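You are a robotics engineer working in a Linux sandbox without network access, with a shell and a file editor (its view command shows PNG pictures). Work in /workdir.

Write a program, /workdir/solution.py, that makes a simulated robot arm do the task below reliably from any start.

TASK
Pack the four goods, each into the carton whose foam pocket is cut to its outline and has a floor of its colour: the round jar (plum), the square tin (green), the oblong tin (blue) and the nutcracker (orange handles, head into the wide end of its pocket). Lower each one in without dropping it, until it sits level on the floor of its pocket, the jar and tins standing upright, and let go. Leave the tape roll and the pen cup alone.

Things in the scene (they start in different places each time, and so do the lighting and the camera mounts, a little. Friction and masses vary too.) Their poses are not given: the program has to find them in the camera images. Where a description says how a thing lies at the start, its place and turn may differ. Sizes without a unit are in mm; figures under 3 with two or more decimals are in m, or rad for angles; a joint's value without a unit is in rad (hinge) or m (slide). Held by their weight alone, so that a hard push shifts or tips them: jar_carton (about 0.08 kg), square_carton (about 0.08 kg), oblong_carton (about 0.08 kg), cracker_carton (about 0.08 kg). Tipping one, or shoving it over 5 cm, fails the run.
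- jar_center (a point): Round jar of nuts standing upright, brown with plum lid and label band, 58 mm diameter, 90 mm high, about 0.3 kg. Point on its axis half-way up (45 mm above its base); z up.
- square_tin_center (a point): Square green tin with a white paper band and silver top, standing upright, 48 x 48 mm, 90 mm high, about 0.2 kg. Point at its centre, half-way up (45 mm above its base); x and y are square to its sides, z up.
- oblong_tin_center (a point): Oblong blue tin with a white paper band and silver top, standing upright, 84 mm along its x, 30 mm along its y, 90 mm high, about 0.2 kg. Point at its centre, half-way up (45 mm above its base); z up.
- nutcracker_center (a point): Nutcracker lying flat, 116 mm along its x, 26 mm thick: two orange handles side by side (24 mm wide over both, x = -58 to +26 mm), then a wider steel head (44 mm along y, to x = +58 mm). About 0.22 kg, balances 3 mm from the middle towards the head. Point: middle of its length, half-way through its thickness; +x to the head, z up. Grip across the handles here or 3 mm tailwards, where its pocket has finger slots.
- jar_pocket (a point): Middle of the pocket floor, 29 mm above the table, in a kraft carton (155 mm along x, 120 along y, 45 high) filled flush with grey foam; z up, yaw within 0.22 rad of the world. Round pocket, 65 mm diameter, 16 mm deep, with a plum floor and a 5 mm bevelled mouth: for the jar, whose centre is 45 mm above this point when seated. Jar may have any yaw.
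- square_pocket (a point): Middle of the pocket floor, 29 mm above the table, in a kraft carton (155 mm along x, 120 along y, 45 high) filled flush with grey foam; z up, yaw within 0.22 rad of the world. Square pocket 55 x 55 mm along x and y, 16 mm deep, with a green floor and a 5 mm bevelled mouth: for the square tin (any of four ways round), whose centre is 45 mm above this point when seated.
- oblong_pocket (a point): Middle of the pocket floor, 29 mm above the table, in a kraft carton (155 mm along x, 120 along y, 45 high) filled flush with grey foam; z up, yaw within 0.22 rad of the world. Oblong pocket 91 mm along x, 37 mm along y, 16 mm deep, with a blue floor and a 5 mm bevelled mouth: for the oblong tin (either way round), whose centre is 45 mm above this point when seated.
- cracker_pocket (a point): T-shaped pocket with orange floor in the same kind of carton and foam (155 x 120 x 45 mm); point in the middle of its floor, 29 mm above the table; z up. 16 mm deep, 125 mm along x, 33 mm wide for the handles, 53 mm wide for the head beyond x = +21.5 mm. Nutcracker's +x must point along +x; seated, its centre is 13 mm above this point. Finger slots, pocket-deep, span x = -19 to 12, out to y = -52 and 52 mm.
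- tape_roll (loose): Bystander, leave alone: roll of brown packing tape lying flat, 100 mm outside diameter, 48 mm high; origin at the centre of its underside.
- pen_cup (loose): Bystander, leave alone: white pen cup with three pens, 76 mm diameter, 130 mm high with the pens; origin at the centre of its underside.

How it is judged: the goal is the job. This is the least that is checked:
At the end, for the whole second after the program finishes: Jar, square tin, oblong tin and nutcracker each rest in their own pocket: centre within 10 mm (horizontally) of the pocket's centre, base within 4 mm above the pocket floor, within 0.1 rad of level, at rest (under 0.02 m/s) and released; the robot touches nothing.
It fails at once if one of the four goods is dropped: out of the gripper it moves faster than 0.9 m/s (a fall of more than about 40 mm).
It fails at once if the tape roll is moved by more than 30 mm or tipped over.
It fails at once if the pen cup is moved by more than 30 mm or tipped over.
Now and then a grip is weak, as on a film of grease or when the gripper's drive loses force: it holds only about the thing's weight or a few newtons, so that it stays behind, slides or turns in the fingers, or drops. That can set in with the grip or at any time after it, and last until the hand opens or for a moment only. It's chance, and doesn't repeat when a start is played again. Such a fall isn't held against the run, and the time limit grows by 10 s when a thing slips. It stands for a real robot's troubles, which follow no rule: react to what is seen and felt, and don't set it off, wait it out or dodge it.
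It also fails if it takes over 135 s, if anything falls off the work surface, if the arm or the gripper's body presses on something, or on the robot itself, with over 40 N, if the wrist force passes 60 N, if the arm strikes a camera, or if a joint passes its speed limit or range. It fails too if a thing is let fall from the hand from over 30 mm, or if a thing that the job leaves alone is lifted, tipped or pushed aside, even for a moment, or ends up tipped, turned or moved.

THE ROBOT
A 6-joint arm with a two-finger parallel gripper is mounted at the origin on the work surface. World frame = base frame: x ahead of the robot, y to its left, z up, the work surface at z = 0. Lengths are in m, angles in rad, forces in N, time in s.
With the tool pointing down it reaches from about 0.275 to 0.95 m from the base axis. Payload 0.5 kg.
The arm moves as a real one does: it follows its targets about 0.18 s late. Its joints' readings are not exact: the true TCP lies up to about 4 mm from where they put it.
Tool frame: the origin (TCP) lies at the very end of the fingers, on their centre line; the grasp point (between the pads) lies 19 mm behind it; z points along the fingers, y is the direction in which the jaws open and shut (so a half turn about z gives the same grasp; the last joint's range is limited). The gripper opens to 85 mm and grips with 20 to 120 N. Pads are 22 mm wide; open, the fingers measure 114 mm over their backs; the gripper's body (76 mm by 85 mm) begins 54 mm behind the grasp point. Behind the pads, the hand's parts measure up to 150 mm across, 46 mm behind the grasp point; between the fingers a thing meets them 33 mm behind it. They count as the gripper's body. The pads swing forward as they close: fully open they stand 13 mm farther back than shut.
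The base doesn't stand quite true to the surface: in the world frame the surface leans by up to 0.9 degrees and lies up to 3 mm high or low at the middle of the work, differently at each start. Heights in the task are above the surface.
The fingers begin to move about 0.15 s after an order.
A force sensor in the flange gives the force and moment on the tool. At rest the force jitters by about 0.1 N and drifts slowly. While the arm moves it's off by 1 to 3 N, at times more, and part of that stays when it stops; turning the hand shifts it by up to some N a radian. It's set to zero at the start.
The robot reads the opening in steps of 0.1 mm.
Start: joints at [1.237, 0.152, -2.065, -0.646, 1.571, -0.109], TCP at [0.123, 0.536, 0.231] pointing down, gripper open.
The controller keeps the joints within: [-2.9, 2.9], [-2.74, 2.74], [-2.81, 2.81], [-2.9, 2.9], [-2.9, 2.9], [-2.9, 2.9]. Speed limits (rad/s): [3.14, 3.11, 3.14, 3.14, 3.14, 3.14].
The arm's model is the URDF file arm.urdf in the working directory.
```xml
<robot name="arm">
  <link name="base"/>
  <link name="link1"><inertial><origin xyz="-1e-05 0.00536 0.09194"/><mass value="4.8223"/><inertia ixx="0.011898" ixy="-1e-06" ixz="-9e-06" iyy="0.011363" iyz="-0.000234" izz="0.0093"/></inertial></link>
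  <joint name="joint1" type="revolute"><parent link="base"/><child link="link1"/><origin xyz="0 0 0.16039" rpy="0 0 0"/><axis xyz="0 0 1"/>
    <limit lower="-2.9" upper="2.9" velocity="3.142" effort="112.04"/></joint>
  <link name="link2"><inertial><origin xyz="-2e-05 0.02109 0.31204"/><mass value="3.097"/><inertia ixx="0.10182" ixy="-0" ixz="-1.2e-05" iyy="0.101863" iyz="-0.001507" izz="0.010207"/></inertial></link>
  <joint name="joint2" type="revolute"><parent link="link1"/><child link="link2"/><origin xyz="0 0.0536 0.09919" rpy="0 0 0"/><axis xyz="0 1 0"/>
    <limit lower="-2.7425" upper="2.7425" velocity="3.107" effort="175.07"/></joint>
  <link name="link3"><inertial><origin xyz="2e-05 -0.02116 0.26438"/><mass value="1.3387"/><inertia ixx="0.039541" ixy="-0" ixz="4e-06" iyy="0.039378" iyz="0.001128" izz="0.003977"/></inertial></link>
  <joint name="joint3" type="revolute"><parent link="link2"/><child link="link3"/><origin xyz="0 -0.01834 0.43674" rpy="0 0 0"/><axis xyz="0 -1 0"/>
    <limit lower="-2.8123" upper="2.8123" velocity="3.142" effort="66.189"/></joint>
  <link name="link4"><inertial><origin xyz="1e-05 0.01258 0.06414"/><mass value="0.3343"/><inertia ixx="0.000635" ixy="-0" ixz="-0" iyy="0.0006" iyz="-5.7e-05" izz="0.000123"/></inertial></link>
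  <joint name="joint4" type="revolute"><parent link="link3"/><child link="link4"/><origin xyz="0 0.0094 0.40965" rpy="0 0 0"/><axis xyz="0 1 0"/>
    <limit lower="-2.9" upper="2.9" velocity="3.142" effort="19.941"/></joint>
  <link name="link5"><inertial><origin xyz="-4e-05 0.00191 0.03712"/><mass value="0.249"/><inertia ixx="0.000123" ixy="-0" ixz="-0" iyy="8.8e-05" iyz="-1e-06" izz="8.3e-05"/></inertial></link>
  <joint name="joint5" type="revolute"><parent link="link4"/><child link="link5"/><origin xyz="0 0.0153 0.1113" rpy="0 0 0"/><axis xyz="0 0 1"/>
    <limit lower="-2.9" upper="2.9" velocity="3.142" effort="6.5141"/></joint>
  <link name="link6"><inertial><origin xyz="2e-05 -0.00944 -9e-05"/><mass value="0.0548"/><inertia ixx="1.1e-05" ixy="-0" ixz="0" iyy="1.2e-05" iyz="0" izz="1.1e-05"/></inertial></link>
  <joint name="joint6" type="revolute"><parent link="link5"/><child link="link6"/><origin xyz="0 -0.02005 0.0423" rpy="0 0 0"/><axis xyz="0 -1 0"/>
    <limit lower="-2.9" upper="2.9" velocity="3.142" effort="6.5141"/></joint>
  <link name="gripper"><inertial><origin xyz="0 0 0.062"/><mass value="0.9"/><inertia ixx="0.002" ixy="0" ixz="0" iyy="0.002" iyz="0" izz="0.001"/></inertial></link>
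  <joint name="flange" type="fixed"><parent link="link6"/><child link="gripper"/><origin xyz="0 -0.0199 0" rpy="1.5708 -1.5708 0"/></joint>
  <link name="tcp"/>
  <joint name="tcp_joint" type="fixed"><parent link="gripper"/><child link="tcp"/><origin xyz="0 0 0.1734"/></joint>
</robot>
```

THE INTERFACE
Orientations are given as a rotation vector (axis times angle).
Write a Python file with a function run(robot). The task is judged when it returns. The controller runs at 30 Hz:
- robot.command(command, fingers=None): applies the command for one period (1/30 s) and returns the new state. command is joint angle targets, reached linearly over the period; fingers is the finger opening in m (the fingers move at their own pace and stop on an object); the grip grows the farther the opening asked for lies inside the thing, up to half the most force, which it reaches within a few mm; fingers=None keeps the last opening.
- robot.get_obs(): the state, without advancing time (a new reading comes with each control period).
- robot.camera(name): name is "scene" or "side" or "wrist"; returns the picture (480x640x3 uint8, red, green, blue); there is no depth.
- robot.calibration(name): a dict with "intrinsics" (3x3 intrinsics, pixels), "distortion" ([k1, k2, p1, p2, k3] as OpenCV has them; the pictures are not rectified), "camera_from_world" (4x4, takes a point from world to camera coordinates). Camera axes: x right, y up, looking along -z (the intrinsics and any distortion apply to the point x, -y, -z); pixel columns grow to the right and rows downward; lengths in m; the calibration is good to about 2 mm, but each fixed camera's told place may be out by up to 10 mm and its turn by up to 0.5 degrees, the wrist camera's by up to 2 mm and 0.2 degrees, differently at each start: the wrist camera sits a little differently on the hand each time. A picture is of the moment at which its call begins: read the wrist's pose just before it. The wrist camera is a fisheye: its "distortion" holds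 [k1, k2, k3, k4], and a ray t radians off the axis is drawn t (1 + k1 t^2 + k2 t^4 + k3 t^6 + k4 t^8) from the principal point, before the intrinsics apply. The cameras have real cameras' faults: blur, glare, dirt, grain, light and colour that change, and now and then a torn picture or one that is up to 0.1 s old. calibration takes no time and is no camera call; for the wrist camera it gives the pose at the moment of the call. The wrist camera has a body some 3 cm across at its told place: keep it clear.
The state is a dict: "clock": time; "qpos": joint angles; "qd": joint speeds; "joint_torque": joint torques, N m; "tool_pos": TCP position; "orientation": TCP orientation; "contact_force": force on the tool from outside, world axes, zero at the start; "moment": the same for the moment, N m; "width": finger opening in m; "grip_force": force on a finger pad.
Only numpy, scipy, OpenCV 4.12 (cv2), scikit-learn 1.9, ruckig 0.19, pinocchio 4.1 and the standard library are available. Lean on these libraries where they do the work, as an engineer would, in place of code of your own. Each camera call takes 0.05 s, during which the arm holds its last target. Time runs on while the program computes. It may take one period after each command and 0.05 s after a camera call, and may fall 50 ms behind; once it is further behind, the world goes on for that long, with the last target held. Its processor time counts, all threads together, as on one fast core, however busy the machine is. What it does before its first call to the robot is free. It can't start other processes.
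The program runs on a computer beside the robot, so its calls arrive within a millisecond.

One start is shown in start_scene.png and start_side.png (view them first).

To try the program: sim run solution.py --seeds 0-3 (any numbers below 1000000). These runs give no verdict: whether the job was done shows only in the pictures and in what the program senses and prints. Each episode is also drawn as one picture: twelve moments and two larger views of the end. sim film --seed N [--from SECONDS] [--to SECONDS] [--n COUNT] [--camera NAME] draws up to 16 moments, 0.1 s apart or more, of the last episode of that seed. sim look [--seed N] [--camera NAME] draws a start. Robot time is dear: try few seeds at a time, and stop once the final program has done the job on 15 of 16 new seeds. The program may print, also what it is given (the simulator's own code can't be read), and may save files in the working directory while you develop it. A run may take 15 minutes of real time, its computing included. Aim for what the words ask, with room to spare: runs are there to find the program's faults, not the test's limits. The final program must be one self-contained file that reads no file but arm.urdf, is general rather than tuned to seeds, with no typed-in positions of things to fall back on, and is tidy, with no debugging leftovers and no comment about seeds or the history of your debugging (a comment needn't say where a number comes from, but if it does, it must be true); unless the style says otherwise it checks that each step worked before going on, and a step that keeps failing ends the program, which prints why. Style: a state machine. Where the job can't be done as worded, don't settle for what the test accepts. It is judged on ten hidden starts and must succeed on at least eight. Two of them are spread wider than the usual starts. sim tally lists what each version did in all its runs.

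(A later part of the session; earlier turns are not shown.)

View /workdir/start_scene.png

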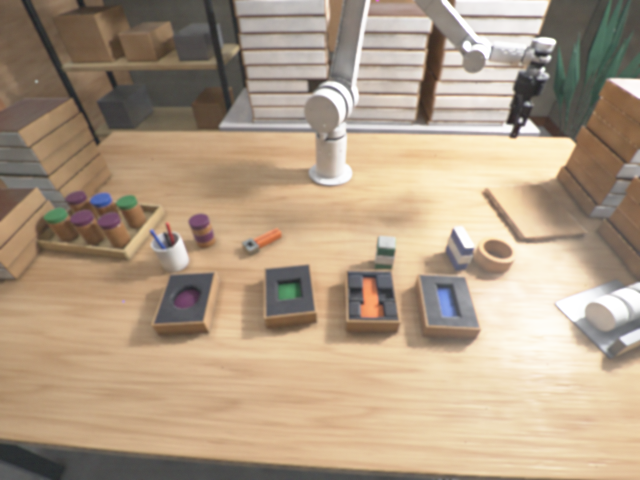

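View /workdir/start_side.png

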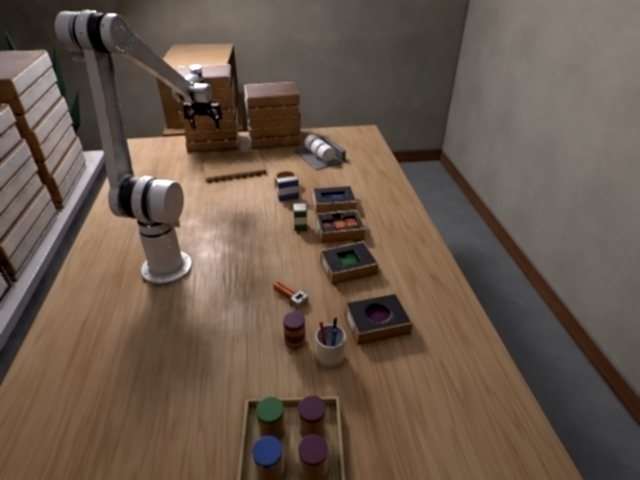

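```bash
cd /workdir; cat > solution.py <<'E'
"""Pack a jar, two tins and a nutcracker into the foam pockets of their cartons.

Every thing is found by fitting a model of its coloured edges to several pictures. A state
machine (Packer) takes the goods one at a time: sight, grasp, lift, carry, lower by feel,
release, verify. A good that slips is put back, followed in the fingers or looked for
again; one that has fallen over is stood up on the table and then packed as usual.
"""
from collections import Counter
from dataclasses import dataclass
from enum import Enum, auto
from itertools import product

import cv2
import numpy as np
import pinocchio as pin
import ruckig
from scipy import ndimage, optimize

cv2.setNumThreads(1)

# ------------------------------------------------------------------ geometry

ZERO = np.zeros(3)
X_AXIS, Y_AXIS, UP = np.eye(3)
POINTING_DOWN = np.diag([1.0, -1.0, -1.0])


def pose(position=ZERO, yaw=0.0, rotation=np.eye(3)):
    """A 4x4 pose: `rotation` first, then `yaw` about the vertical."""
    T = np.eye(4)
    T[:3, :3] = pin.exp3(yaw * UP) @ rotation
    T[:3, 3] = position
    return T


def shifted(T, shift, turn=ZERO):
    """T moved by `shift` and turned about its own origin by the rotation vector `turn`."""
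    return pose(T[:3, 3] + shift, 0.0, pin.exp3(turn) @ T[:3, :3])


def backed_off(hand, distance):
    return hand @ pose(-distance * UP)


def transform(T, points):
    return points @ T[:3, :3].T + T[:3, 3]


def yaw_of(T):
    return np.arctan2(T[1, 0], T[0, 0])


def tilt_of(T):
    return np.arccos(np.clip(T[2, 2], -1, 1))


def wrap(angle):
    return (angle + np.pi) % (2 * np.pi) - np.pi


def unit(v):
    return v / (np.linalg.norm(v, axis=-1, keepdims=True) + 1e-12)


def distance_to(points, T, half, is_round=False):
    """Distance from points to a box or cylinder with the given half sizes, centred at T."""
    local = np.abs((points - T[:3, 3]) @ T[:3, :3])
    if is_round:
        local[..., 0], local[..., 1] = np.hypot(local[..., 0], local[..., 1]), 0.0
    return np.linalg.norm(np.maximum(local - half, 0), axis=-1)


# ------------------------------------------------------------------ pictures

# How strongly each colour shows, from the logarithms of a pixel's red, green and blue.
COLOURS = {
    "plum": lambda r, g, b: np.minimum(r, b) - 1.1 * g,
    "green": lambda r, g, b: g - np.maximum(r, b) - 0.15 * r,
    "blue": lambda r, g, b: b - np.maximum(r, g) - 0.1 * r,
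    "orange": lambda r, g, b: r - np.maximum(0.6 * g + 0.4 * b, b),
    "grey": lambda r, g, b: b - r,
    "foam": lambda r, g, b: 0.5 * b - r,
    "dark": lambda r, g, b: -0.7 * g,
}
COLOUR_CONTRAST = 0.12
FINGER_ROW = 274  # the hand hides most of the wrist picture below this row


class View:
    """One picture and the camera that took it."""

    def __init__(self, image, calibration, wrist):
        self.K = np.asarray(calibration["intrinsics"])
        self.distortion = np.asarray(calibration["distortion"])
        self.from_world = np.diag([1.0, -1.0, -1.0, 1.0]) @ calibration["camera_from_world"]
        self.wrist = wrist
        self.rgb = cv2.GaussianBlur(image.astype(np.float32), (0, 0), 0.7)
        self.log_rgb = cv2.split(cv2.log(self.rgb + 25.0))
        self.maps = {}

    @property
    def eye(self):
        return -self.from_world[:3, :3].T @ self.from_world[:3, 3]

    def colour(self, name):
        if name not in self.maps:
            self.maps[name] = COLOURS[name](*self.log_rgb)
        return self.maps[name]

    def project(self, points):
        p = transform(self.from_world, points)
        xy = p[..., :2] / np.maximum(p[..., 2:], 1e-3)
        r2 = xy[..., :1] ** 2 + xy[..., 1:] ** 2
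        if self.wrist:
            r = np.sqrt(r2) + 1e-9
            t = np.arctan(r)
            xy = xy * (t * np.polyval([*self.distortion[3::-1], 1.0], t * t) / r)
        else:
            k1, k2, p1, p2, k3 = self.distortion
            r2 = np.minimum(r2, 3.0)
            xy = xy * (np.polyval([k3, k2, k1, 1.0], r2) + 2 * (xy @ [[p2], [p1]])) + r2 * [p2, p1]
        return xy * np.diag(self.K)[:2] + self.K[:2, 2]

    def shows(self, uv):
        u, v = uv[..., 0], uv[..., 1]
        rows, columns = self.rgb.shape[:2]
        return (u > 2) & (u < columns - 3) & (v > 2) & (v < (FINGER_ROW if self.wrist else rows - 3))


def sample(picture, uv):
    """The picture at the pixel places uv, shaped (n, m, 2)."""
    return cv2.remap(picture, uv.astype(np.float32), None, cv2.INTER_LINEAR, borderMode=cv2.BORDER_REPLICATE)


def rise(picture, uv, half_step):
    return sample(picture, uv + half_step) - sample(picture, uv - half_step)


# ------------------------------------------------------------------ edge models
# A model is a list of (colour, edge samples); see edge() for what a sample holds.

EDGE_STEP = 0.005


def rectangle(x0, x1, half_y, chamfer=0.0):
    c, h = chamfer, half_y
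    if not c:
        return np.array([(x0, -h), (x1, -h), (x1, h), (x0, h)])
    return np.array([(x0 + c, -h), (x1 - c, -h), (x1, c - h), (x1, h - c),
                     (x1 - c, h), (x0 + c, h), (x0, h - c), (x0, c - h)])


def circle(radius):
    angles = np.linspace(0, 2 * np.pi, 32, endpoint=False)
    return radius * np.c_[np.cos(angles), np.sin(angles)]


def edge(a, b, face, neighbour=ZERO):
    """Samples along the edge a-b of a coloured face, which lies to its left seen from outside.

    A sample is: point, direction, the face's normal, the normal of the neighbouring face if
    that has the same colour. It shows when the face is turned to the camera and that neighbour is not.
    """
    a, b = np.asarray(a, float), np.asarray(b, float)
    n = round(np.linalg.norm(b - a) / EDGE_STEP)
    return [np.r_[a + (b - a) * (i + 0.5) / n, unit(b - a), face, neighbour] for i in range(n)]


def sides(outline):
    """For each side of an anticlockwise outline: its ends, its normal and its neighbours' normals."""
    ends = np.roll(outline, -1, 0)
    normals = unit(np.cross(np.c_[ends - outline, np.zeros(len(outline))], UP))
    return zip(outline, ends, normals, np.roll(normals, 1, 0), np.roll(normals, -1, 0))


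def band(outline, z0, z1, top=False, bottom=False):
    """A coloured band round a prism; `top` and `bottom` say whether that end has the colour too."""
    samples = []
    for a, b, normal, before, after in sides(outline):
        samples += edge([*a, z0], [*b, z0], normal, -UP if bottom else ZERO)
        samples += edge([*b, z0], [*b, z1], normal, after)
        samples += edge([*b, z1], [*a, z1], normal, UP if top else ZERO)
        samples += edge([*a, z1], [*a, z0], normal, before)
        if top:
            samples += edge([*a, z1], [*b, z1], UP, normal)
        if bottom:
            samples += edge([*b, z0], [*a, z0], -UP, normal)
    return samples


def patch(outline, z):
    return [s for a, b, *_ in sides(outline) for s in edge([*a, z], [*b, z], UP)]


def edge_model(**parts):
    return [(colour, np.array(samples)) for colour, samples in parts.items()]


def tin_model(colour, half_x, half_y):
    """Paint below and above the paper band; the upper part reaches over the rim to the silver top."""
    outline, rim = rectangle(-half_x, half_x, half_y, 0.0015), 0.0025
    upper = [s for s in band(outline, 0.015, 0.045) if s[2] < 0.0449]
    for a, b, normal, *_ in sides(rectangle(rim - half_x, half_x - rim, half_y - rim)):
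        upper += edge([*b, 0.045], [*a, 0.045], unit(normal + 0.15 * UP))
    return edge_model(**{colour: band(outline, -0.045, -0.015, bottom=True) + upper})


def jar_model():
    return edge_model(plum=band(circle(0.028), 0.027, 0.045, top=True) + band(circle(0.0293), -0.020, 0.008))


def cracker_model():
    """Handles, head, and the dark of the hole in the head and of the gap between the handles."""
    handles = band(rectangle(-0.058, 0.026, 0.012), -0.012, 0.012, top=True, bottom=True)
    return edge_model(orange=[s for s in handles if s[0] < 0.02],
                      grey=band(rectangle(0.0265, 0.058, 0.021), -0.012, 0.012, top=True, bottom=True),
                      dark=patch(rectangle(0.034, 0.049, 0.012), 0.012) + patch(rectangle(-0.056, 0.024, 0.0013), 0.011))


def cup_model():
    return edge_model(grey=band(circle(0.037), -0.045, 0.045, top=True))


def carton_model(colour, outline):
    """The foam's top, and the pocket floor, which ends at the foot of far walls and the lip of near ones."""
    floor = []
    for a, b, normal, *_ in sides(outline):
        floor += edge([*a, 0], [*b, 0], UP, normal) + edge([*a, 0.012], [*b, 0.012], UP, -normal)
    return edge_model(foam=patch(rectangle(-0.074, 0.074, 0.0565), 0.016), **{colour: floor})


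# ------------------------------------------------------------------ model fitting

# How far a fit may be expected to shift and turn a pose, in world axes.
KEEP_LEVEL = np.array([0.01, 0.01, 0.003, 0.001, 0.001, 0.2])
MAY_TILT = np.array([0.01, 0.01, 0.01, 0.2, 0.2, 0.2])
TABLE_GRID = np.stack(np.meshgrid(np.arange(0.20, 0.88, 0.006), np.arange(-0.56, 0.56, 0.006), indexing="ij"), -1)


def table_grid(z):
    return np.dstack([TABLE_GRID, np.full(TABLE_GRID.shape[:2], z)])


def visible_edges(samples, T, view):
    """The samples in view: model points, pixels, picture normals into the colour, and weights."""
    points = transform(T, samples[:, :3])
    to_eye = unit(view.eye - points) @ T[:3, :3]
    facing = ((samples[:, 6:9] * to_eye).sum(1) > 0.05) & ((samples[:, 9:] * to_eye).sum(1) <= 0.05)
    samples, points = samples[facing], points[facing]
    uv, ahead = view.project(np.stack([points, points + 0.001 * samples[:, 3:6] @ T[:3, :3].T]))
    shown = view.shows(uv)
    along = (ahead - uv)[shown]
    length = np.linalg.norm(along, axis=1)
    return samples[shown, :3], uv[shown], unit(along)[:, ::-1] * [1, -1], length / length.max(initial=1e-9)


def support_map(model, T, views, shifts, reach):
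    """How well the pictures show the model's edges, up to 1, at pose T moved by each shift."""
    total, count = np.zeros(len(shifts)), 10.0
    for view in views:
        centres = view.project(T[:3, 3] + np.vstack([ZERO, shifts]))
        moved = (centres[1:] - centres[0])[:, None]
        for colour, samples in model:
            _, uv, inward, weight = visible_edges(samples, T, view)
            if len(uv):
                total += np.tanh(rise(view.colour(colour), uv + moved, reach * inward) / COLOUR_CONTRAST) @ weight
                count += weight.sum()
    return total / count


def support(model, T, views):
    return support_map(model, T, views, ZERO[None], 2.0)[0]


def match_edges(model, T, view, reach):
    """The strong picture edge next to each visible sample. Rows: model point, pixel, normal, weight."""
    offsets = np.arange(-reach, reach + 0.25, 0.5)
    matches = [np.zeros((0, 8))]
    for colour, samples in model:
        points, uv, inward, weight = visible_edges(samples, T, view)
        if not len(uv):
            continue
        line = uv[:, None] + offsets[:, None] * inward[:, None]
        right_way = np.tanh(np.maximum(rise(view.colour(colour), line, 1.5 * inward[:, None]), 0) / COLOUR_CONTRAST)
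        strength = np.linalg.norm(rise(view.rgb, line, 0.75 * inward[:, None]), axis=2) * right_way
        best = np.argmax(strength * np.exp(-0.5 * (offsets / reach) ** 2), axis=1)
        strength *= np.abs(offsets - offsets[best, None]) <= 1.5
        peak = strength.max(axis=1)
        mass = np.maximum(strength - 0.6 * peak[:, None], 0)
        offset = mass @ offsets / (mass.sum(axis=1) + 1e-9)
        matches.append(np.c_[points, uv + offset[:, None] * inward, inward, np.sqrt(weight) * np.tanh(peak / 25) ** 2])
    return np.vstack(matches)


def misfit(matches, T, view):
    error = view.project(transform(T, matches[:, :3])) - matches[:, 3:5]
    return (error * matches[:, 5:7]).sum(1) * matches[:, 7]


def robust_fit(residuals, x):
    return optimize.least_squares(residuals, x, loss="soft_l1", f_scale=0.5, max_nfev=5).x


def refine(model, start, views, freedom=KEEP_LEVEL):
    """Fit the model's pose to the pictures from a close start. Returns (support, pose)."""
    def pose_at(x):
        return shifted(start, *np.split(x * freedom, 2))

    def residuals(x):
        T = pose_at(x)
        return np.concatenate([0.5 * x] + [misfit(m, T, view) for m, view in zip(matches, views)])

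    x = np.zeros(6)
    for reach in (5, 3, 2, 2):
        matches = [match_edges(model, pose_at(x), view, reach) for view in views]
        x = robust_fit(residuals, x)
    return support(model, pose_at(x), views), pose_at(x)


def shift_grid(half, step):
    steps = np.arange(-half, half + step / 2, step)
    return np.array([(x, y, 0.0) for x, y in product(steps, steps)])


def best_of(fits):
    return max(fits, key=lambda fit: fit[0], default=(0.0, None))


def search(model, starts, views, half, step):
    """The best of the poses `starts`, each tried over a horizontal grid. Returns (support, pose)."""
    shifts = shift_grid(half, step)
    scores = np.array([support_map(model, T, views, shifts, 2.0) for T in starts])
    i, j = np.unravel_index(scores.argmax(), scores.shape)
    return scores[i, j], shifted(starts[i], shifts[j])


def fit_near(model, start, views):
    """Fit a pose that may be a centimetre out. Returns (support, pose)."""
    _, found = search(model, [start], views, 0.012, 0.002)
    return best_of(refine(model, T, views) for T in (start, found))


def colour_spots(colour, heights, views, allowed):
    """The few allowed places on the table where the views best agree on a colour."""
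    votes, seen = np.zeros(allowed.shape), 1.0
    for z, view in product(heights, views):
        uv = view.project(table_grid(z))
        shown, value = view.shows(uv), sample(view.colour(colour), uv)
        if shown.any():
            votes += shown * np.clip(value - np.median(value[shown]), 0, 0.5)
            seen = seen + shown
    votes = ndimage.gaussian_filter(votes / seen, 1.5) * allowed
    peaks = (votes == ndimage.maximum_filter(votes, 9)) & (votes > 0)
    return TABLE_GRID[peaks][np.argsort(-votes[peaks])[:4]]


def locate(model, colour, starts, views, scene, allowed):
    """Find a thing in the allowed area. `starts`: poses it may have round a spot of its colour."""
    heights = starts[0][2, 3] * np.array([0.6, 1.4])
    spots = []
    for spot in np.vstack([colour_spots(colour, heights, some, allowed) for some in (views, [scene])]):
        if all(np.linalg.norm(spot - other) > 0.012 for other in spots):
            spots.append(spot)
    found = [search(model, [shifted(T, [*spot, 0]) for T in starts], views, 0.028, 0.004) for spot in spots]
    return best_of(refine(model, T, views) for _, T in sorted(found, key=lambda fit: -fit[0])[:2])


def register(view, things):
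    """Correct a fixed camera's told pose so that it sees the (model, pose) pairs where they are."""
    def place_camera(x):
        view.from_world = np.linalg.inv(shifted(told, *np.split(0.005 * x, 2)))

    def residuals(x):
        place_camera(x)
        return np.concatenate([x] + [misfit(m, T, view) for m, (_, T) in zip(matches, things)])

    told, shifts = np.linalg.inv(view.from_world), shift_grid(0.036, 0.004)
    shift = shifts[sum(support_map(model, T, [view], shifts, 2.0) for model, T in things).argmax()]
    x = np.r_[-shift, ZERO] / 0.005
    for reach in (4, 3, 2):
        place_camera(x)
        matches = [match_edges(model, T, view, reach) for model, T in things]
        x = robust_fit(residuals, x)
    place_camera(x)


class GripWatch:
    """Tells how a good has slid and swung between the pads. Its views are in the tool's frame."""

    PADS = pose(-0.019 * UP)
    SLIPS = np.array(list(product(np.arange(-0.004, 0.0041, 0.002), np.arange(0, 0.031, 0.003),
                                  np.arange(-18, 19) * 0.04)))

    def __init__(self, model, grip, view):
        in_hand = np.linalg.inv(grip)
        matches = match_edges(model, in_hand, view, 4)
        points = transform(in_hand, matches[:, :3])
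        clear = (matches[:, 7] > 0.3) & (points[:, 0] > 0.012)
        self.points, self.normals = points[clear] - self.PADS[:3, 3], matches[clear, 5:7]
        self.bias = matches[clear, 3:5] - view.project(points[clear])

    def likeness(self, view, slips):
        """For each (shift, slide, pitch): the share of the gripped good's edges that the view shows there."""
        shift, slide, pitch = slips.T[:, :, None]
        x, y, z = self.points.T
        c, s = np.cos(pitch), np.sin(pitch)
        points = np.stack([c * x + s * z + shift, y + 0 * c, c * z - s * x + slide], -1) + self.PADS[:3, 3]
        step = rise(view.rgb, view.project(points) + self.bias, self.normals)
        return np.tanh((step ** 2).sum(-1) / 30 ** 2).mean(axis=1)

    def slip(self, view):
        """The good's movement in the tool's frame since it was gripped, or None if none shows."""
        if len(self.points) < 10:
            return None
        scores = self.likeness(view, self.SLIPS)
        slight = (self.SLIPS[:, 1] < 0.004) & (np.abs(self.SLIPS[:, 2]) < 0.09)
        if scores.max() < scores[slight].max() + 0.12:
            return None
        shift, slide, pitch = self.SLIPS[scores.argmax()]
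        return self.PADS @ pose([shift, 0, slide], 0.0, pin.exp3(pitch * Y_AXIS)) @ np.linalg.inv(self.PADS)


# ------------------------------------------------------------------ the arm

PERIOD = 1 / 30
JOINT_LIMITS = np.array([2.9, 2.74, 2.81, 2.9, 2.9, 2.9]) - 0.03
JOINT_SPEED = 2.2
FLANGE_BEHIND_TCP = 0.1734
FULLY_OPEN = 0.085


class JobFailed(Exception):
    """The job cannot go on; the message says why."""


@dataclass
class Touch:
    """A contact: how far short of its goal the hand stopped, and the change of force and moment."""
    short: float
    force: np.ndarray
    moment: np.ndarray

    def point(self, hand, z):
        """Where the contact is, given its height."""
        flange = backed_off(hand, FLANGE_BEHIND_TCP)[:3, 3]
        (fx, fy, fz), (mx, my, _), drop = self.force, self.moment, z - flange[2]
        return flange + [(drop * fx - my) / max(fz, 1.0), (drop * fy + mx) / max(fz, 1.0), drop]


class Arm:
    def __init__(self, robot):
        self.model = pin.buildModelFromUrdf("arm.urdf")
        self.data = self.model.createData()
        self.tcp = self.model.getFrameId("tcp")
        self.robot = robot
        self.obs = robot.get_obs()
        self.q = np.array(self.obs["qpos"])

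    def forward(self, q):
        pin.framesForwardKinematics(self.model, self.data, q)
        return self.data.oMf[self.tcp].homogeneous.copy()

    def wrist_points(self, q):
        pin.forwardKinematics(self.model, self.data, q)
        return np.array([self.data.oMi[joint].translation for joint in (4, 5, 6)])

    def solve(self, T, q):
        """Joint angles near q that put the hand at T, or None."""
        q = q.copy()
        for _ in range(40):
            now = self.forward(q)
            error = np.r_[T[:3, 3] - now[:3, 3], pin.log3(T[:3, :3] @ now[:3, :3].T)]
            if np.linalg.norm(error) < 1e-5:
                return q if np.all(np.abs(wrap(q)) < JOINT_LIMITS) else None
            J = pin.computeFrameJacobian(self.model, self.data, q, self.tcp, pin.LOCAL_WORLD_ALIGNED)
            step = np.linalg.solve(J.T @ J + 1e-6 * np.eye(6), J.T @ error)
            q += step * min(1.0, 0.4 / np.abs(step).max())
        return None

    def joints_for(self, T):
        """Elbow-up joint angles for a hand pose, or None if it is out of reach."""
        bearing, yaw = np.arctan2(T[1, 3], T[0, 3]), np.arctan2(T[0, 1], -T[1, 1])
        q = self.solve(T, np.array([bearing, 0.2, -2.1, -0.73, np.pi / 2, wrap(bearing - yaw)]))
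        return None if q is None else wrap(q)

    def line(self, start, goal):
        """A straight TCP path: a function from 0..1 to (hand pose, rough joints), and its joint travel."""
        q0, q1 = self.joints_for(start), self.joints_for(goal)
        if q0 is None or q1 is None:
            raise JobFailed(f"the hand cannot reach {goal[:3, 3].round(3)}")

        def at(s):
            q = q0 + s * (q1 - q0)
            return pose(start[:3, 3] + s * (goal - start)[:3, 3], 0.0, self.forward(q)[:3, :3]), q

        return at, np.abs(q1 - q0).max()

    @property
    def target(self):
        return self.forward(self.q)

    @property
    def hand(self):
        return self.forward(np.array(self.obs["qpos"]))

    @property
    def wrench(self):
        return np.r_[self.obs["contact_force"], self.obs["moment"]]

    def step(self, q=None, fingers=None):
        if q is not None:
            self.q = self.q + np.clip(q - self.q, -2.9 * PERIOD, 2.9 * PERIOD)
        self.obs = self.robot.command(self.q, fingers)

    def settle(self):
        """Hold until the hand has stood still for a tenth of a second."""
        trail = []
        for _ in range(30):
            trail.append(self.hand[:3] * [0.2, 0.2, 0.2, 1.0])
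            if len(trail) > 4 and np.abs(trail[-1] - trail[-4]).max() < 0.0006:
                break
            self.step()

    def mean_wrench(self):
        readings = []
        for _ in range(4):
            self.step()
            readings.append(self.wrench)
        return np.mean(readings, axis=0)

    def move(self, goal, speed=0.6, accel=2.0, stop=lambda: False):
        """Take the TCP along a straight line, unless stop() cuts the move short."""
        at, joint_travel = self.line(self.target, goal)
        span = max(np.linalg.norm((goal - self.target)[:3, 3]), joint_travel * 0.6 / JOINT_SPEED, 1e-4)
        limits, profile = ruckig.InputParameter(1), ruckig.Trajectory(1)
        limits.target_position = [span]
        limits.max_velocity, limits.max_acceleration, limits.max_jerk = [speed], [accel], [10 * accel]
        ruckig.Ruckig(1).calculate(limits, profile)
        for t in np.arange(PERIOD, profile.duration + PERIOD, PERIOD):
            if stop():
                return
            T, rough = at(profile.at_time(min(t, profile.duration))[0][0] / span)
            q = self.solve(T, rough)
            self.step(rough if q is None else q)

    def move_to_height(self, z, **how):
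        self.move(shifted(self.target, (z - self.target[2, 3]) * UP), **how)

    def feel(self, goal, speed, beyond=0.0):
        """Creep in a line to the goal and `beyond` it until something resists. Returns a Touch or None."""
        rest = self.mean_wrench()
        way = (goal - self.target)[:3, 3]
        left, direction, waited = np.linalg.norm(way), unit(way), 0
        while waited < 7:
            left = max(left - PERIOD * (speed if left > 0.006 else 0.013), -beyond)
            waited += left <= -beyond
            self.step(self.solve(shifted(goal, -left * direction), self.q))
            if (rest - self.wrench)[:3] @ direction > 3.5:
                short = (goal - self.hand)[:3, 3] @ direction
                self.step(self.solve(shifted(goal, -short * direction), self.q))
                return Touch(short, *np.split(self.mean_wrench() - rest, 2))
        return None

    def set_fingers(self, opening):
        """Order an opening and wait for the fingers to stop."""
        widths = []
        while len(widths) < 10 or (len(widths) < 60 and np.ptp(widths[-4:]) > 0.00025):
            self.step(fingers=opening)
            widths.append(self.obs["width"])

    def picture(self, camera):
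        """The median of three pictures, which takes out a torn one and some of the grain."""
        calibration = self.robot.calibration(camera)
        a, b, c = (self.robot.camera(camera) for _ in range(3))
        return View(np.maximum(np.minimum(a, b), np.minimum(np.maximum(a, b), c)), calibration, camera == "wrist")

    def picture_of_hand(self):
        """A wrist view whose frame is the tool's."""
        self.obs = self.robot.get_obs()
        hand, view = self.hand, self.picture("wrist")
        view.from_world = view.from_world @ hand
        return view


def hand_points(opening):
    """Points on the outside of the fingers, knuckles, body and camera, in the tool's frame."""
    back, knuckle = opening / 2 + 0.0145, 0.058 + 0.2 * opening
    rings = [(0.011, back, -0.003), (0.014, back + 0.004, -0.03), (0.018, knuckle, -0.058), (0.018, knuckle, -0.09),
             (0.038, 0.043, -0.073), (0.038, 0.043, -0.12)]
    points = [(i * x, j * y, z) for x, y, z in rings for i in (-1, 0, 1) for j in (-1, 1)]
    return np.array(points + [(0.088, y, -0.127) for y in (-0.022, 0.01)])


# ------------------------------------------------------------------ the goods

POCKET_FLOOR = 0.029
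CARTON_HALF = np.array([0.0775, 0.060, 0.0225])
CUP_HALF = np.array([0.055, 0.055, 0.065])  # with its pens
CRACKER_POCKET = np.array([(-62.5, -16.5), (21.5, -16.5), (21.5, -26.5), (62.5, -26.5),
                           (62.5, 26.5), (21.5, 26.5), (21.5, 16.5), (-62.5, 16.5)]) / 1000


@dataclass(eq=False)
class Good:
    name: str
    colour: str
    model: list
    carton_model: list
    half: np.ndarray            # half sizes
    ways: int                   # ways round it is put into its pocket
    pose: np.ndarray = None
    home: np.ndarray = None     # where it was at the start: a free place to set it down
    pocket: np.ndarray = None
    pocket_seen_at: float = None  # the hand's yaw at the last close look, None if that is out of date
    disturbed: bool = False     # it may be tilted
    packed: bool = False

    @property
    def is_round(self):
        return self.ways > 4

    @property
    def is_flat(self):
        return self.half[2] < 0.02

    @property
    def is_lying(self):
        return tilt_of(self.pose) > 0.8

    @property
    def seat(self):
        return shifted(self.pocket, self.half[2] * UP)

    @property
    def carton(self):
        return shifted(self.pocket, (CARTON_HALF[2] - POCKET_FLOOR) * UP)

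    @property
    def is_seated(self):
        offset = (self.pose - self.seat)[:3, 3]
        turned = wrap(self.ways * (yaw_of(self.pose) - yaw_of(self.seat))) / self.ways
        return (np.linalg.norm(offset[:2]) < 0.008 and offset[2] < 0.009 and tilt_of(self.pose) < 0.1
                and (self.is_round or abs(turned) < 0.2))

    @property
    def outline_points(self):
        return np.array(list(product(np.linspace(-1, 1, 5), (-1, 0, 1), (-1, 0, 1)))) * self.half

    def set_pose(self, T):
        """Take a fitted pose; the jar's turn about its axis, which no fit can tell, is taken as none."""
        if self.is_round:
            y = unit(np.cross(T[:3, 2], X_AXIS) if tilt_of(T) < 0.8 else np.cross(UP, T[:3, 2]))
            T = pose(T[:3, 3], 0.0, np.c_[np.cross(y, T[:3, 2]), y, T[:3, 2]])
        self.pose = T

    def resting_poses(self, z, fallen=False):
        """Poses it can rest in on a surface at height z, placed round a spot of its colour."""
        rests = [(np.eye(3), 1 if self.is_round else 28 // self.ways, 0.016 * X_AXIS * self.is_flat)]
        if fallen and not self.is_flat:
            axes = (X_AXIS, Y_AXIS) if self.ways == 2 else (Y_AXIS,)
            rests += [(pin.exp3(np.pi / 2 * axis), 28, ZERO) for axis in axes]
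        return [pose(ZERO, i * np.pi / 14) @ pose(ahead + (z + np.abs(R[2]) @ self.half) * UP, 0.0, R)
                for R, count, ahead in rests for i in range(count)]

    def grips(self):
        """Ways to hold it as it lies now: (hand pose in its frame, its width between the pads)."""
        if self.is_flat:
            return [(pose([-0.002, 0, -0.008], turn, POINTING_DOWN), 0.024) for turn in (0.0, np.pi)]
        if not self.is_lying:
            turns = np.arange(self.ways) * 2 * np.pi / self.ways
            return [(pose(0.004 * UP, turn, POINTING_DOWN), 2 * self.half[1]) for turn in turns]
        # A fallen good is held aslant near its top, so that a quarter turn of the hand stands it up.
        grips = []
        for quarter, pitch in product(range(4), (0.65, 0.8, 0.95, -0.65, -0.8, -0.95)):
            along, across = np.roll(self.half[:2], quarter)
            corner = abs(np.sin(pitch)) * along + np.cos(pitch) * 0.022
            grip = pose(0.023 * UP, quarter * np.pi / 2, pin.exp3(pitch * Y_AXIS) @ POINTING_DOWN)
            grip = backed_off(grip, max(corner - 0.046, -0.012))
            if abs((self.pose @ grip)[2, 1]) < 0.5 and (self.pose @ grip)[2, 2] < -0.5:
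                grips.append((grip, 2 * across))
        return grips

    def fit(self, views):
        """Fit its pose near the last known one, leaning only if the pictures clearly say so. Returns the support."""
        upmost = self.pose[:3, np.abs(self.pose[2, :3]).argmax()]
        level = shifted(self.pose, ZERO, np.cross(upmost * np.sign(upmost[2]), UP))
        score, T = fit_near(self.model, level, views)
        if self.disturbed:
            leans = [shifted(level, 0.007 * UP, lean * np.array([np.cos(a), np.sin(a), 0]))
                     for lean in (0.15, 0.35) for a in np.arange(8) * np.pi / 4]
            _, found = search(self.model, leans, views, 0.021, 0.003)
            leaning = best_of(refine(self.model, start, views, MAY_TILT) for start in (found, self.pose))
            if leaning[0] > score + 0.1:
                score, T = leaning
        self.set_pose(T)
        return score


def make_goods():
    return [
        Good("square tin", "green", tin_model("green", 0.024, 0.024),
             carton_model("green", rectangle(-0.0275, 0.0275, 0.0275)), np.array([0.024, 0.024, 0.045]), 4),
        Good("jar", "plum", jar_model(), carton_model("plum", circle(0.0325)), np.array([0.029, 0.029, 0.045]), 12),
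        Good("oblong tin", "blue", tin_model("blue", 0.042, 0.015),
             carton_model("blue", rectangle(-0.0455, 0.0455, 0.0185)), np.array([0.042, 0.015, 0.045]), 2),
        Good("nutcracker", "orange", cracker_model(),
             carton_model("orange", CRACKER_POCKET), np.array([0.058, 0.022, 0.013]), 1),
    ]


@dataclass
class Plan:
    """How one good is to be moved."""
    good: Good
    grip: np.ndarray            # the hand's pose in the good's frame
    width: float                # the good's width between the pads
    yaw: float = 0.0            # its turn at the destination
    to_pocket: bool = True      # otherwise to its home on the table, to be gripped anew
    cost: float = 0.0
    crowding: float = 0.0

    @property
    def opening(self):
        return min(self.width + 0.026, FULLY_OPEN)

    @property
    def release_opening(self):
        return min(self.width + 0.016, FULLY_OPEN)

    @property
    def pick(self):
        return self.good.pose @ self.grip

    @property
    def destination(self):
        return (self.good.seat if self.to_pocket else pose(self.good.home)) @ pose(ZERO, self.yaw)

    @property
    def place(self):
        return self.destination @ self.grip


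# ------------------------------------------------------------------ the state machine

SURVEY_STATIONS = [(0.39, 0.22), (0.52, 0.20), (0.52, -0.20), (0.39, -0.22)]
SURVEY_HEIGHT = 0.36
TRAVEL_HEIGHT = 0.165       # of the TCP: clear of everything on the table
CARRY_HEIGHTS = (0.08, 0.12, 0.145, 0.165)  # of a carried good's underside; the lowest clear one is used
HOVER = 0.034               # above the destination, where lowering by feel starts
CAMERA_AHEAD = 0.07
NEAREST_REACH = 0.29
ROOM = 0.02                 # wanted between the hand and other things
CARTON_SUPPORT = 0.35       # least support of a fit that is believed
GOOD_SUPPORT = 0.22
MAX_TRIES = 4


class State(Enum):
    SURVEY = auto()
    CHOOSE = auto()
    SIGHT_POCKET = auto()
    SIGHT_GOOD = auto()
    GRASP = auto()
    LIFT = auto()
    PUT_BACK = auto()
    CARRY = auto()
    LOWER = auto()
    RELEASE = auto()
    VERIFY = auto()
    FIND = auto()
    DONE = auto()


class Packer:
    """Each State has a method of the same name, which does the step and returns the next state."""

    def __init__(self, robot):
        self.goods = make_goods()
        self.arm = Arm(robot)
        self.state = State.SURVEY
        self.failures = Counter()
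        self.plan = self.watch = self.cup = self.scene_from_world = None

    def run(self):
        while self.state is not State.DONE:
            self.state = getattr(self, self.state.name.lower())()
        self.say("all four goods are packed")

    def say(self, text):
        print(f"{self.arm.obs['clock']:5.1f} s  {text}")

    @property
    def failed_before(self):
        return self.failures[self.state, self.plan and self.plan.good]

    def failed(self, why, then):
        """Count a failure of the current step and go on with `then`, unless the step keeps failing."""
        self.failures[self.state, self.plan and self.plan.good] += 1
        why = f"{self.state.name}{' ' + self.plan.good.name if self.plan else ''}: {why}"
        if self.failed_before >= MAX_TRIES:
            raise JobFailed(f"{why} (failed {MAX_TRIES} times)")
        self.say(why)
        return then

    # -------------------------------------------------------------- looking

    def travel(self, goal):
        """Move the empty hand to a pose at travel height or above."""
        if self.arm.target[2, 3] < TRAVEL_HEIGHT - 0.005:
            self.arm.move_to_height(TRAVEL_HEIGHT, speed=0.4, accel=1.2)
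        self.arm.move(goal)

    def look_from(self, xy, z, yaw):
        """A wrist picture with the hand as nearly at the given place and yaw as it can get."""
        xy = unit(xy) * np.clip(np.linalg.norm(xy), NEAREST_REACH, 0.85)
        for turn in (0.0, 0.15, -0.15, 0.3, -0.3, 0.6):
            goal = pose([*xy, z], yaw + turn, POINTING_DOWN)
            if self.arm.joints_for(goal) is not None:
                break
        self.travel(goal)
        self.arm.settle()
        return self.arm.picture("wrist")

    def look_at(self, T, yaw, offsets):
        """Close pictures of a thing, with the camera off it by each (ahead, left) offset, nearest first."""
        places = [transform(pose(T[:3, 3], yaw), np.array([ahead - CAMERA_AHEAD, left, 0]))[:2] for ahead, left in offsets]
        places.sort(key=lambda xy: np.linalg.norm(xy - self.arm.target[:2, 3]))
        return [self.look_from(xy, TRAVEL_HEIGHT, yaw) for xy in places]

    def look_over(self, stations):
        return [self.look_from(np.array(xy), SURVEY_HEIGHT, 0.0) for xy in stations]

    def on_cartons(self, margin):
        grid = table_grid(POCKET_FLOOR)
        return np.any([distance_to(grid, good.carton, CARTON_HALF) < margin for good in self.goods], axis=0)

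    # -------------------------------------------------------------- planning

    def clearance(self, points, good):
        """Least distance from the points to any thing but the good and its own carton."""
        solids = [(self.cup, CUP_HALF, True)]
        for other in self.goods:
            if other is not good:
                solids += [(other.carton, CARTON_HALF), (other.pose, other.half, other.is_round)]
        return min(distance_to(points, *solid).min() for solid in solids)

    def rate(self, hand, opening, good):
        """(cost, crowding) of a hand pose: its lack of room, and how far it turns and tilts the wrist."""
        q = self.arm.joints_for(hand)
        if q is None or abs(q[5]) > 2.78 or self.arm.joints_for(backed_off(hand, 0.07)) is None:
            return np.inf, np.inf
        wrist = self.arm.wrist_points(q)
        points = transform(hand, hand_points(opening))
        room = min(self.clearance(points, good), self.clearance(wrist, good) - 0.05, wrist[:, 2].min() - 0.06)
        if good.is_lying:
            room = min(room, distance_to(points, good.carton, CARTON_HALF).min() + 0.01)
        crowding = max(ROOM - room, 0.0)
        return 300 * crowding + 0.1 * q[5] ** 2 + abs(hand[2, 1]) + abs(q[4] - np.pi / 2), crowding

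    def route(self, good, grip, width, to_pocket=True):
        """The best plan for a given grip: into the pocket if that can be, else to the good's home."""
        if to_pocket:
            yaws = np.arange(good.ways) * 2 * np.pi / good.ways
        else:
            yaws = np.linspace(-1.8, 1.8, 9) if good.is_flat else np.arange(12) * np.pi / 6
        plans = [Plan(good, grip, width, yaw, to_pocket) for yaw in yaws]
        for plan in plans:
            plan.cost, plan.crowding = self.rate(plan.place, plan.release_opening, good)
            if not to_pocket:
                room = self.clearance(transform(plan.destination, good.outline_points), good)
                plan.cost += 10 + 300 * max(ROOM - room, 0.0)
        best = min(plans, key=lambda plan: plan.cost)
        return self.route(good, grip, width, False) if to_pocket and np.isinf(best.cost) else best

    def best_plan(self, good):
        picks = [Plan(good, grip, width) for grip, width in good.grips()]
        for pick in picks:
            pick.cost, pick.crowding = self.rate(pick.pick, pick.opening, good)
        plans = []
        for pick in sorted(picks, key=lambda pick: pick.cost)[:2]:
            plan = self.route(good, pick.grip, pick.width, not good.is_lying)
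            plan.cost, plan.crowding = plan.cost + pick.cost, pick.crowding
            plans.append(plan)
        return min((plan for plan in plans if np.isfinite(plan.cost)), key=lambda plan: plan.cost, default=None)

    def carry_path(self):
        """Hand poses over the start and the destination, at the lowest height with a clear way between."""
        plan, good = self.plan, self.plan.good
        load = transform(np.linalg.inv(plan.grip), good.outline_points)
        points = np.vstack([load, hand_points(plan.width)])
        ends = (self.arm.target, shifted(plan.place, HOVER * UP))
        for height in CARRY_HEIGHTS:
            path = [shifted(T, max(height - transform(T, load)[:, 2].min(), 0) * UP) for T in ends]
            at, _ = self.arm.line(*path)
            swept = np.vstack([transform(at(s)[0], points) for s in np.linspace(0, 1, 40)])
            at_ends = self.clearance(np.vstack([transform(T, points) for T in path]), good)
            if self.clearance(swept, good) >= np.clip(at_ends - 0.002, 0.5 * ROOM, ROOM):
                break
        return path

    # -------------------------------------------------------------- the grip

    def lost_hold(self):
        return self.arm.obs["width"] < self.plan.width - 0.008

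    def dropped(self):
        good = self.plan.good
        good.pose = self.arm.hand @ np.linalg.inv(self.plan.grip)
        good.disturbed = True
        self.arm.settle()
        return self.failed("it has slipped out of the fingers", State.FIND)

    def follow_slip(self):
        """Look into the hand and correct the plan's grip if the good has moved. Returns whether it has."""
        view = self.arm.picture_of_hand()
        slip = self.watch.slip(view)
        if slip is not None:
            self.plan.grip = self.plan.grip @ np.linalg.inv(slip)
            self.watch = GripWatch(self.plan.good.model, self.plan.grip, view)
            self.say(f"the {self.plan.good.name} has moved in the fingers")
        return slip is not None

    def let_go(self):
        """Open the fingers and draw them back off the good."""
        self.arm.set_fingers(self.plan.release_opening)
        self.arm.move(backed_off(self.arm.target, 0.055), speed=0.25, accel=0.7)

    # -------------------------------------------------------------- states

    def survey(self):
        """Find the cartons, the goods and the pen cup."""
        scene = self.arm.picture("scene")
        wrist = self.look_over(SURVEY_STATIONS + self.failed_before * np.array([0.025, 0.04]))
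        anywhere = np.ones(TABLE_GRID.shape[:2], bool)
        for good in self.goods:
            starts = [pose([x, 0, POCKET_FLOOR], yaw) for yaw in np.linspace(-0.3, 0.3, 7)
                      for x in ((-0.02, 0.02) if good.is_flat else (0.0,))]
            score, good.pocket = locate(good.carton_model, good.colour, starts, wrist, scene, anywhere)
            if score < CARTON_SUPPORT:
                return self.failed(f"the carton for the {good.name} is not to be seen", State.SURVEY)
        register(scene, [(good.carton_model, good.pocket) for good in self.goods])
        self.scene_from_world = scene.from_world
        views, free = wrist + [scene, scene], ~self.on_cartons(0.008)
        for good in self.goods:
            score, T = locate(good.model, good.colour, good.resting_poses(0.0), views, scene, free)
            if score < GOOD_SUPPORT:
                return self.failed(f"the {good.name} is not to be seen", State.SURVEY)
            good.set_pose(T)
            free &= distance_to(table_grid(good.half[2]), T, good.half) > 0.015
        score, T = locate(cup_model(), "grey", [pose(0.045 * UP)], views, scene, free)
        if score < GOOD_SUPPORT:
            return self.failed("the pen cup is not to be seen", State.SURVEY)
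        self.cup = pose([*T[:2, 3], CUP_HALF[2]])
        return State.CHOOSE

    def choose(self):
        """Take the good with most room round it next; one that is under way comes first."""
        left = [good for good in self.goods if not good.packed]
        if not left:
            return State.DONE
        if self.plan and self.plan.good in left:
            left = [self.plan.good]
        plans = [plan for plan in map(self.best_plan, left) if plan]
        if not plans:
            raise JobFailed(f"there is no way to grip the {left[0].name}")
        self.plan = min(plans, key=lambda plan: plan.crowding)
        self.arm.step(fingers=self.plan.opening)
        return State.SIGHT_POCKET

    def sight_pocket(self):
        """Measure the pocket with the hand turned as for placing, so that the camera's own error cancels."""
        good, yaw = self.plan.good, yaw_of(self.plan.place)
        if not self.plan.to_pocket or (good.pocket_seen_at is not None and abs(wrap(yaw - good.pocket_seen_at)) < 0.6):
            return State.SIGHT_GOOD
        offsets = [(0.0, 0.0)] if not self.failed_before else [(-0.02 * self.failed_before, side) for side in (0.07, -0.07)]
        score, pocket = fit_near(good.carton_model, good.pocket, self.look_at(good.pocket, yaw, offsets))
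        if score < CARTON_SUPPORT:
            return self.failed("the pocket does not show clearly", State.SIGHT_POCKET)
        good.pocket, good.pocket_seen_at = pocket, yaw
        return State.SIGHT_GOOD

    def sight_good(self):
        """Measure the good from either side, with the hand turned as for gripping."""
        good, expected = self.plan.good, self.plan.good.pose
        yaw = np.arctan2(self.plan.pick[0, 1], -self.plan.pick[1, 1])
        views = self.look_at(expected, yaw, [(0.0, 0.09), (0.0, -0.09)])
        score = good.fit(views)
        if score < GOOD_SUPPORT + 0.05:
            good.pose = expected
            views += self.look_at(expected, yaw, [(-0.07, 0.13), (-0.07, -0.13)])
            score = good.fit(views)
        if score < GOOD_SUPPORT - 0.05:
            good.pose = expected
            return self.failed("it is not where it was expected", State.FIND)
        if good.home is None:
            good.home = good.pose[:3, 3].copy()
        if good.is_seated:
            good.packed = True
            self.say(f"the {good.name} is packed")
            return State.CHOOSE
        if np.isinf(self.rate(self.plan.pick, self.plan.opening, good)[0]):
            return self.failed("the planned grip is out of reach", State.CHOOSE)
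        return State.GRASP

    def grasp(self):
        """Bring the fingers round the good, feeling for anything in the way, and close them."""
        arm, plan = self.arm, self.plan
        pick, tight = plan.pick, plan.opening - plan.width < 0.005
        approach = backed_off(pick, 0.032 if plan.good.is_flat or tight else 0.05)
        self.travel(shifted(approach, max(TRAVEL_HEIGHT - approach[2, 3], 0) * UP))
        for _ in range(8 if tight else 1):
            arm.move(approach, speed=0.3, accel=1.2)
            arm.settle()
            touch = arm.feel(pick, 0.025 if tight else 0.05)
            if touch is None or touch.short < 0.005:
                break
            # Next time, pass farther outside on the side of the finger that touched.
            side = np.sign((touch.point(arm.hand, arm.hand[2, 3]) - arm.hand[:3, 3]) @ pick[:3, 1])
            pick = shifted(pick, 0.0007 * side * pick[:3, 1])
            approach = backed_off(pick, touch.short + 0.006)
        else:
            arm.move(backed_off(pick, 0.06), speed=0.2)
            plan.good.disturbed = True
            return self.failed("a finger met something on the way in", State.SIGHT_GOOD)
        if touch:
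            pick = backed_off(pick, touch.short + 0.003)
            arm.move(pick)
        arm.set_fingers(0.0)
        if abs(arm.obs["width"] - plan.width) > 0.005:
            width = arm.obs["width"]
            arm.set_fingers(plan.opening)
            arm.move(backed_off(pick, 0.06), speed=0.2)
            plan.good.disturbed = True
            return self.failed(f"the fingers closed to {width * 1000:.0f} mm", State.SIGHT_GOOD)
        if touch:
            plan.grip = np.linalg.inv(plan.good.pose) @ pick
        self.watch = GripWatch(plan.good.model, plan.grip, arm.picture_of_hand())
        return State.LIFT

    def lift(self):
        """Raise the good a little and check that it comes along, firmly held."""
        arm = self.arm
        arm.move(shifted(arm.target, 0.016 * UP), speed=0.1, accel=0.6)
        arm.settle()
        if self.lost_hold():
            return self.dropped()
        if arm.obs["grip_force"] < 15 or self.watch.slip(arm.picture_of_hand()) is not None:
            return self.failed("the grip does not hold", State.PUT_BACK)
        return State.CARRY

    def put_back(self):
        self.arm.feel(self.plan.pick, 0.025)
        self.let_go()
        self.plan.good.disturbed = True
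        return State.CHOOSE

    def carry(self):
        """Take the good to just above its destination."""
        over_start, over_end = self.carry_path()
        self.arm.move(over_start, speed=0.3, accel=1.0, stop=self.lost_hold)
        self.arm.move(over_end, speed=0.4, accel=0.9, stop=self.lost_hold)
        self.arm.move(shifted(self.plan.place, HOVER * UP), speed=0.25, accel=1.0, stop=self.lost_hold)
        self.arm.settle()
        return self.dropped() if self.lost_hold() else State.LOWER

    def lower(self):
        """Lower the good by feel until it bears on the pocket's floor, or on the table."""
        arm, plan, good = self.arm, self.plan, self.plan.good
        if self.follow_slip():
            if arm.joints_for(plan.place) is None:
                return self.set_aside("it has turned too far in the fingers")
            arm.move(shifted(plan.place, HOVER * UP), speed=0.15, accel=0.8)
            arm.settle()
        touch = arm.feel(plan.place, 0.035, beyond=0.012)
        if self.lost_hold():
            return self.dropped()
        if touch is None:
            arm.move(shifted(plan.place, HOVER * UP), speed=0.15)
            good.pocket, good.home = shifted(good.pocket, -0.005 * UP), good.home - 0.005 * UP
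            return self.failed("it touches nothing", State.LOWER)
        if touch.short < 0.008 or not plan.to_pocket:
            return State.RELEASE
        hand = arm.hand
        if self.follow_slip() and (hand - plan.place)[2, 3] < 0.008:
            return State.RELEASE
        if self.failed_before % 3 == 2:
            return self.set_aside("it will not go into the pocket")
        # It stands on the rim: the pocket lies the other way from the point that bears.
        centre = plan.destination[:3, 3]
        away = (centre - touch.point(hand, good.pocket[2, 3] + touch.short)) * [1, 1, 0]
        good.pocket = shifted(good.pocket, 0.0035 * unit(away))
        arm.move(shifted(arm.target, 0.01 * UP), speed=0.1)
        arm.move(shifted(plan.place, (touch.short + 0.01) * UP), speed=0.1)
        arm.settle()
        return self.failed(f"it stops {touch.short * 1000:.0f} mm above the floor", State.LOWER)

    def set_aside(self, why):
        """Take the held good back to its home, to start on it afresh."""
        plan = self.plan
        self.plan = self.route(plan.good, plan.grip, plan.width, to_pocket=False)
        plan.good.pocket_seen_at = None
        return self.failed(why, State.CARRY)

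    def release(self):
        good = self.plan.good
        self.let_go()
        good.set_pose(self.plan.destination)
        good.disturbed = True
        return State.VERIFY if self.plan.to_pocket else State.CHOOSE

    def verify(self):
        """Check from above that the good sits level in its pocket."""
        good = self.plan.good
        views = self.look_at(good.seat, yaw_of(self.plan.place), [(0.0, 0.08)])
        score, pocket = fit_near(good.carton_model[:1], good.pocket, views)
        if score > CARTON_SUPPORT:
            good.pocket = pose([*pocket[:2, 3], good.pocket[2, 3]], yaw_of(pocket))
        if good.fit(views) < GOOD_SUPPORT or not good.is_seated:
            good.pocket_seen_at = None
            return self.failed("it is not seen to sit in its pocket", State.CHOOSE)
        good.packed = True
        self.say(f"the {good.name} is packed")
        return State.CHOOSE

    def find(self):
        """Look for a lost good near where it was last known, then anywhere; it may have fallen over."""
        good = self.plan.good
        x, y = good.pose[:2, 3]
        self.arm.step(fingers=self.plan.opening)
        nearby = not self.failed_before
        wrist = self.look_over([(x - 0.06, y + 0.16), (x - 0.06, y - 0.16)] if nearby else SURVEY_STATIONS)
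        scene = self.arm.picture("scene")
        scene.from_world = self.scene_from_world
        views = wrist + [scene]
        for other in self.goods:
            _, found = search(other.carton_model, [other.pocket], wrist, 0.048, 0.004)
            score, pocket = refine(other.carton_model, found, wrist)
            if score > CARTON_SUPPORT and np.linalg.norm((pocket - other.pocket)[:2, 3]) > 0.006:
                other.pocket, other.pocket_seen_at = pocket, None
        area = np.linalg.norm(TABLE_GRID - [x, y], axis=-1) < (0.2 if nearby else np.inf)
        score, T = best_of(locate(good.model, good.colour, good.resting_poses(z, fallen=True), views, scene, area & where)
                           for z, where in ((0.0, ~self.on_cartons(0.001)), (0.037, self.on_cartons(0.02))))
        if score < GOOD_SUPPORT:
            return self.failed("it is not to be seen", State.FIND)
        good.set_pose(T)
        good.disturbed = True
        if distance_to(T[:3, 3], good.carton, CARTON_HALF) < 0.07:
            good.pocket_seen_at = None
        self.say(f"found the {good.name}{', fallen over' if good.is_lying else ''}")
        return State.CHOOSE


def run(robot):
    try:
        Packer(robot).run()
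    except JobFailed as reason:
        print(f"Stopped: {reason}")
E
cd dev; cat > t4.py <<'E'
import sys; sys.path.insert(0,'/workdir')
from ld import *
from solution import *
import time
goods=make_goods()
for s in (1,2,3,4):
    sh,log=load(s)
    H=[x for x in sh if x[3]['grip_force']>5]
    for k,g in enumerate(goods):
        w=None;out=[]
        for n,im,c,o in H[6*k:6*k+6]:
            v=View(im,c,True)
            v.from_world=v.from_world@pose(o['tool_pos'],0,pin.exp3(o['orientation']))
            if w is None:
                g.pose=np.eye(4); G=g.grips()[1 if (s,k)==(1,3) else 0][0]; w=GripWatch(g.model,G,v)
            t=time.process_time();sc=w.likeness(v,w.SLIPS);t=time.process_time()-t; sl=(w.SLIPS[:, 1] < 0.004) & (np.abs(w.SLIPS[:, 2]) < 0.09)
            out.append(f"[{sc[sl].max():.2f} {sc.max():.2f} {w.SLIPS[sc.argmax()]*[1000,1000,1]}]")
        print(s,g.name[:4],len(w.points),f'{t:.2f}',*out)
E
python t4.py
```

```text
1 squa 36 0.01 [0.96 0.96 [0. 0. 0.]] [0.94 0.94 [0. 0. 0.]] [1.00 1.00 [0. 0. 0.]] [0.92 0.92 [0. 0. 0.]] [0.93 0.94 [ 4.   18.   -0.12]] [0.94 0.98 [ 4.   21.   -0.16]]
1 jar 24 0.01 [0.89 0.89 [0. 0. 0.]] [0.90 0.90 [0. 0. 0.]] [0.86 0.90 [ 4.   21.   -0.24]] [0.97 0.97 [0. 0. 0.]] [0.95 0.95 [0. 0. 0.]] [0.93 0.94 [ 4.    0.   -0.28]]
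1 oblo 24 0.01 [0.99 0.99 [0. 0. 0.]] [0.95 0.95 [0. 0. 0.]] [0.96 0.96 [0. 0. 0.]] [0.98 0.98 [ 0.    0.   -0.04]] [0.95 0.97 [ 4.    9.   -0.12]] [0.99 0.99 [ 0.    0.   -0.04]]
1 nutc 25 0.01 [0.99 0.99 [-4.    0.   -0.12]] [0.97 0.98 [-4.   15.    0.56]] [1.00 1.00 [0.   6.   0.16]] [0.89 0.89 [-4.    3.    0.12]] [0.94 0.94 [0.  6.  0.2]] [0.96 0.96 [2. 0. 0.]]
2 squa 8 0.00 [1.00 1.00 [0. 0. 0.]] [1.00 1.00 [0. 0. 0.]] [1.00 1.00 [0. 0. 0.]] [0.96 0.97 [-4.   30.   -0.32]] [0.89 1.00 [ 4.   27.   -0.12]] [0.76 1.00 [ 4.   27.   -0.12]]
2 jar 10 0.00 [0.90 0.90 [0. 0. 0.]] [0.90 0.90 [0. 0. 0.]] [0.88 0.88 [0.   0.   0.04]] [0.75 0.76 [0.   0.   0.12]] [0.77 0.81 [-2.    6.    0.08]] [0.75 0.84 [ 0.   6.  -0.6]]
2 oblo 23 0.01 [0.98 0.98 [0. 0. 0.]] [0.91 0.91 [0.   3.   0.04]] [0.92 0.92 [ 2.   15.   -0.12]] [0.76 0.82 [ 2.    6.   -0.48]] [0.83 0.86 [ 4.   12.   -0.28]] [0.83 0.89 [ 4.   12.   -0.28]]
2 nutc 42 0.02 [0.93 0.93 [0. 0. 0.]] [0.84 0.84 [0. 0. 0.]] [0.96 0.96 [0. 0. 0.]] [0.93 0.93 [0. 0. 0.]] [0.92 0.92 [0. 0. 0.]] [0.97 0.97 [ 0.    0.   -0.04]]
3 squa 29 0.01 [1.00 1.00 [0. 0. 0.]] [1.00 1.00 [0. 0. 0.]] [1.00 1.00 [ 0.    3.   -0.04]] [0.94 0.94 [ 0.    3.   -0.04]] [0.89 0.91 [ 0.    0.   -0.24]] [0.84 0.91 [ 4.   15.   -0.24]]
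3 jar 22 0.01 [0.93 0.93 [0. 0. 0.]] [0.96 0.96 [0. 0. 0.]] [0.98 0.98 [0. 0. 0.]] [0.83 0.83 [0. 0. 0.]] [0.85 0.85 [-2.    6.    0.04]] [0.80 0.83 [ 4.    0.   -0.32]]
3 oblo 28 0.01 [1.00 1.00 [0. 0. 0.]] [1.00 1.00 [0. 0. 0.]] [0.99 0.99 [0. 0. 0.]] [0.84 0.88 [-2.    9.    0.04]] [0.93 0.93 [0. 0. 0.]] [0.92 0.92 [0. 0. 0.]]
3 nutc 48 0.02 [0.94 0.94 [ 0.    0.   -0.04]] [0.93 0.93 [ 0.    0.   -0.04]] [0.98 0.98 [0.   3.   0.04]] [0.94 0.94 [ 0.    3.   -0.04]] [0.95 0.95 [ 0.    0.   -0.04]] [0.97 0.97 [ 0.    0.   -0.04]]
4 squa 28 0.01 [1.00 1.00 [0. 0. 0.]] [1.00 1.00 [0. 0. 0.]] [1.00 1.00 [0. 0. 0.]] [0.97 0.97 [0. 0. 0.]] [0.90 0.96 [-4.   21.   -0.36]] [0.89 0.95 [-4.   21.   -0.32]]
4 jar 18 0.01 [0.93 0.93 [0. 0. 0.]] [0.95 0.95 [0. 0. 0.]] [0.97 0.97 [0. 0. 0.]] [0.94 0.94 [0. 0. 0.]] [0.89 0.92 [-2.    6.    0.04]] [0.85 0.91 [-2.    6.    0.04]]
4 oblo 40 0.02 [0.99 0.99 [0. 3. 0.]] [0.99 0.99 [0. 0. 0.]] [0.99 0.99 [0. 0. 0.]] [0.88 0.88 [0. 0. 0.]] [0.93 0.93 [0. 0. 0.]] [0.93 0.93 [0. 0. 0.]]
4 nutc 50 0.02 [0.97 0.97 [0. 0. 0.]] [0.99 0.99 [0. 0. 0.]] [0.95 0.95 [0. 0. 0.]] [0.93 0.93 [ 0.    3.   -0.04]] [0.94 0.94 [2.   0.   0.08]] [0.91 0.92 [2.   0.   0.12]]
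```

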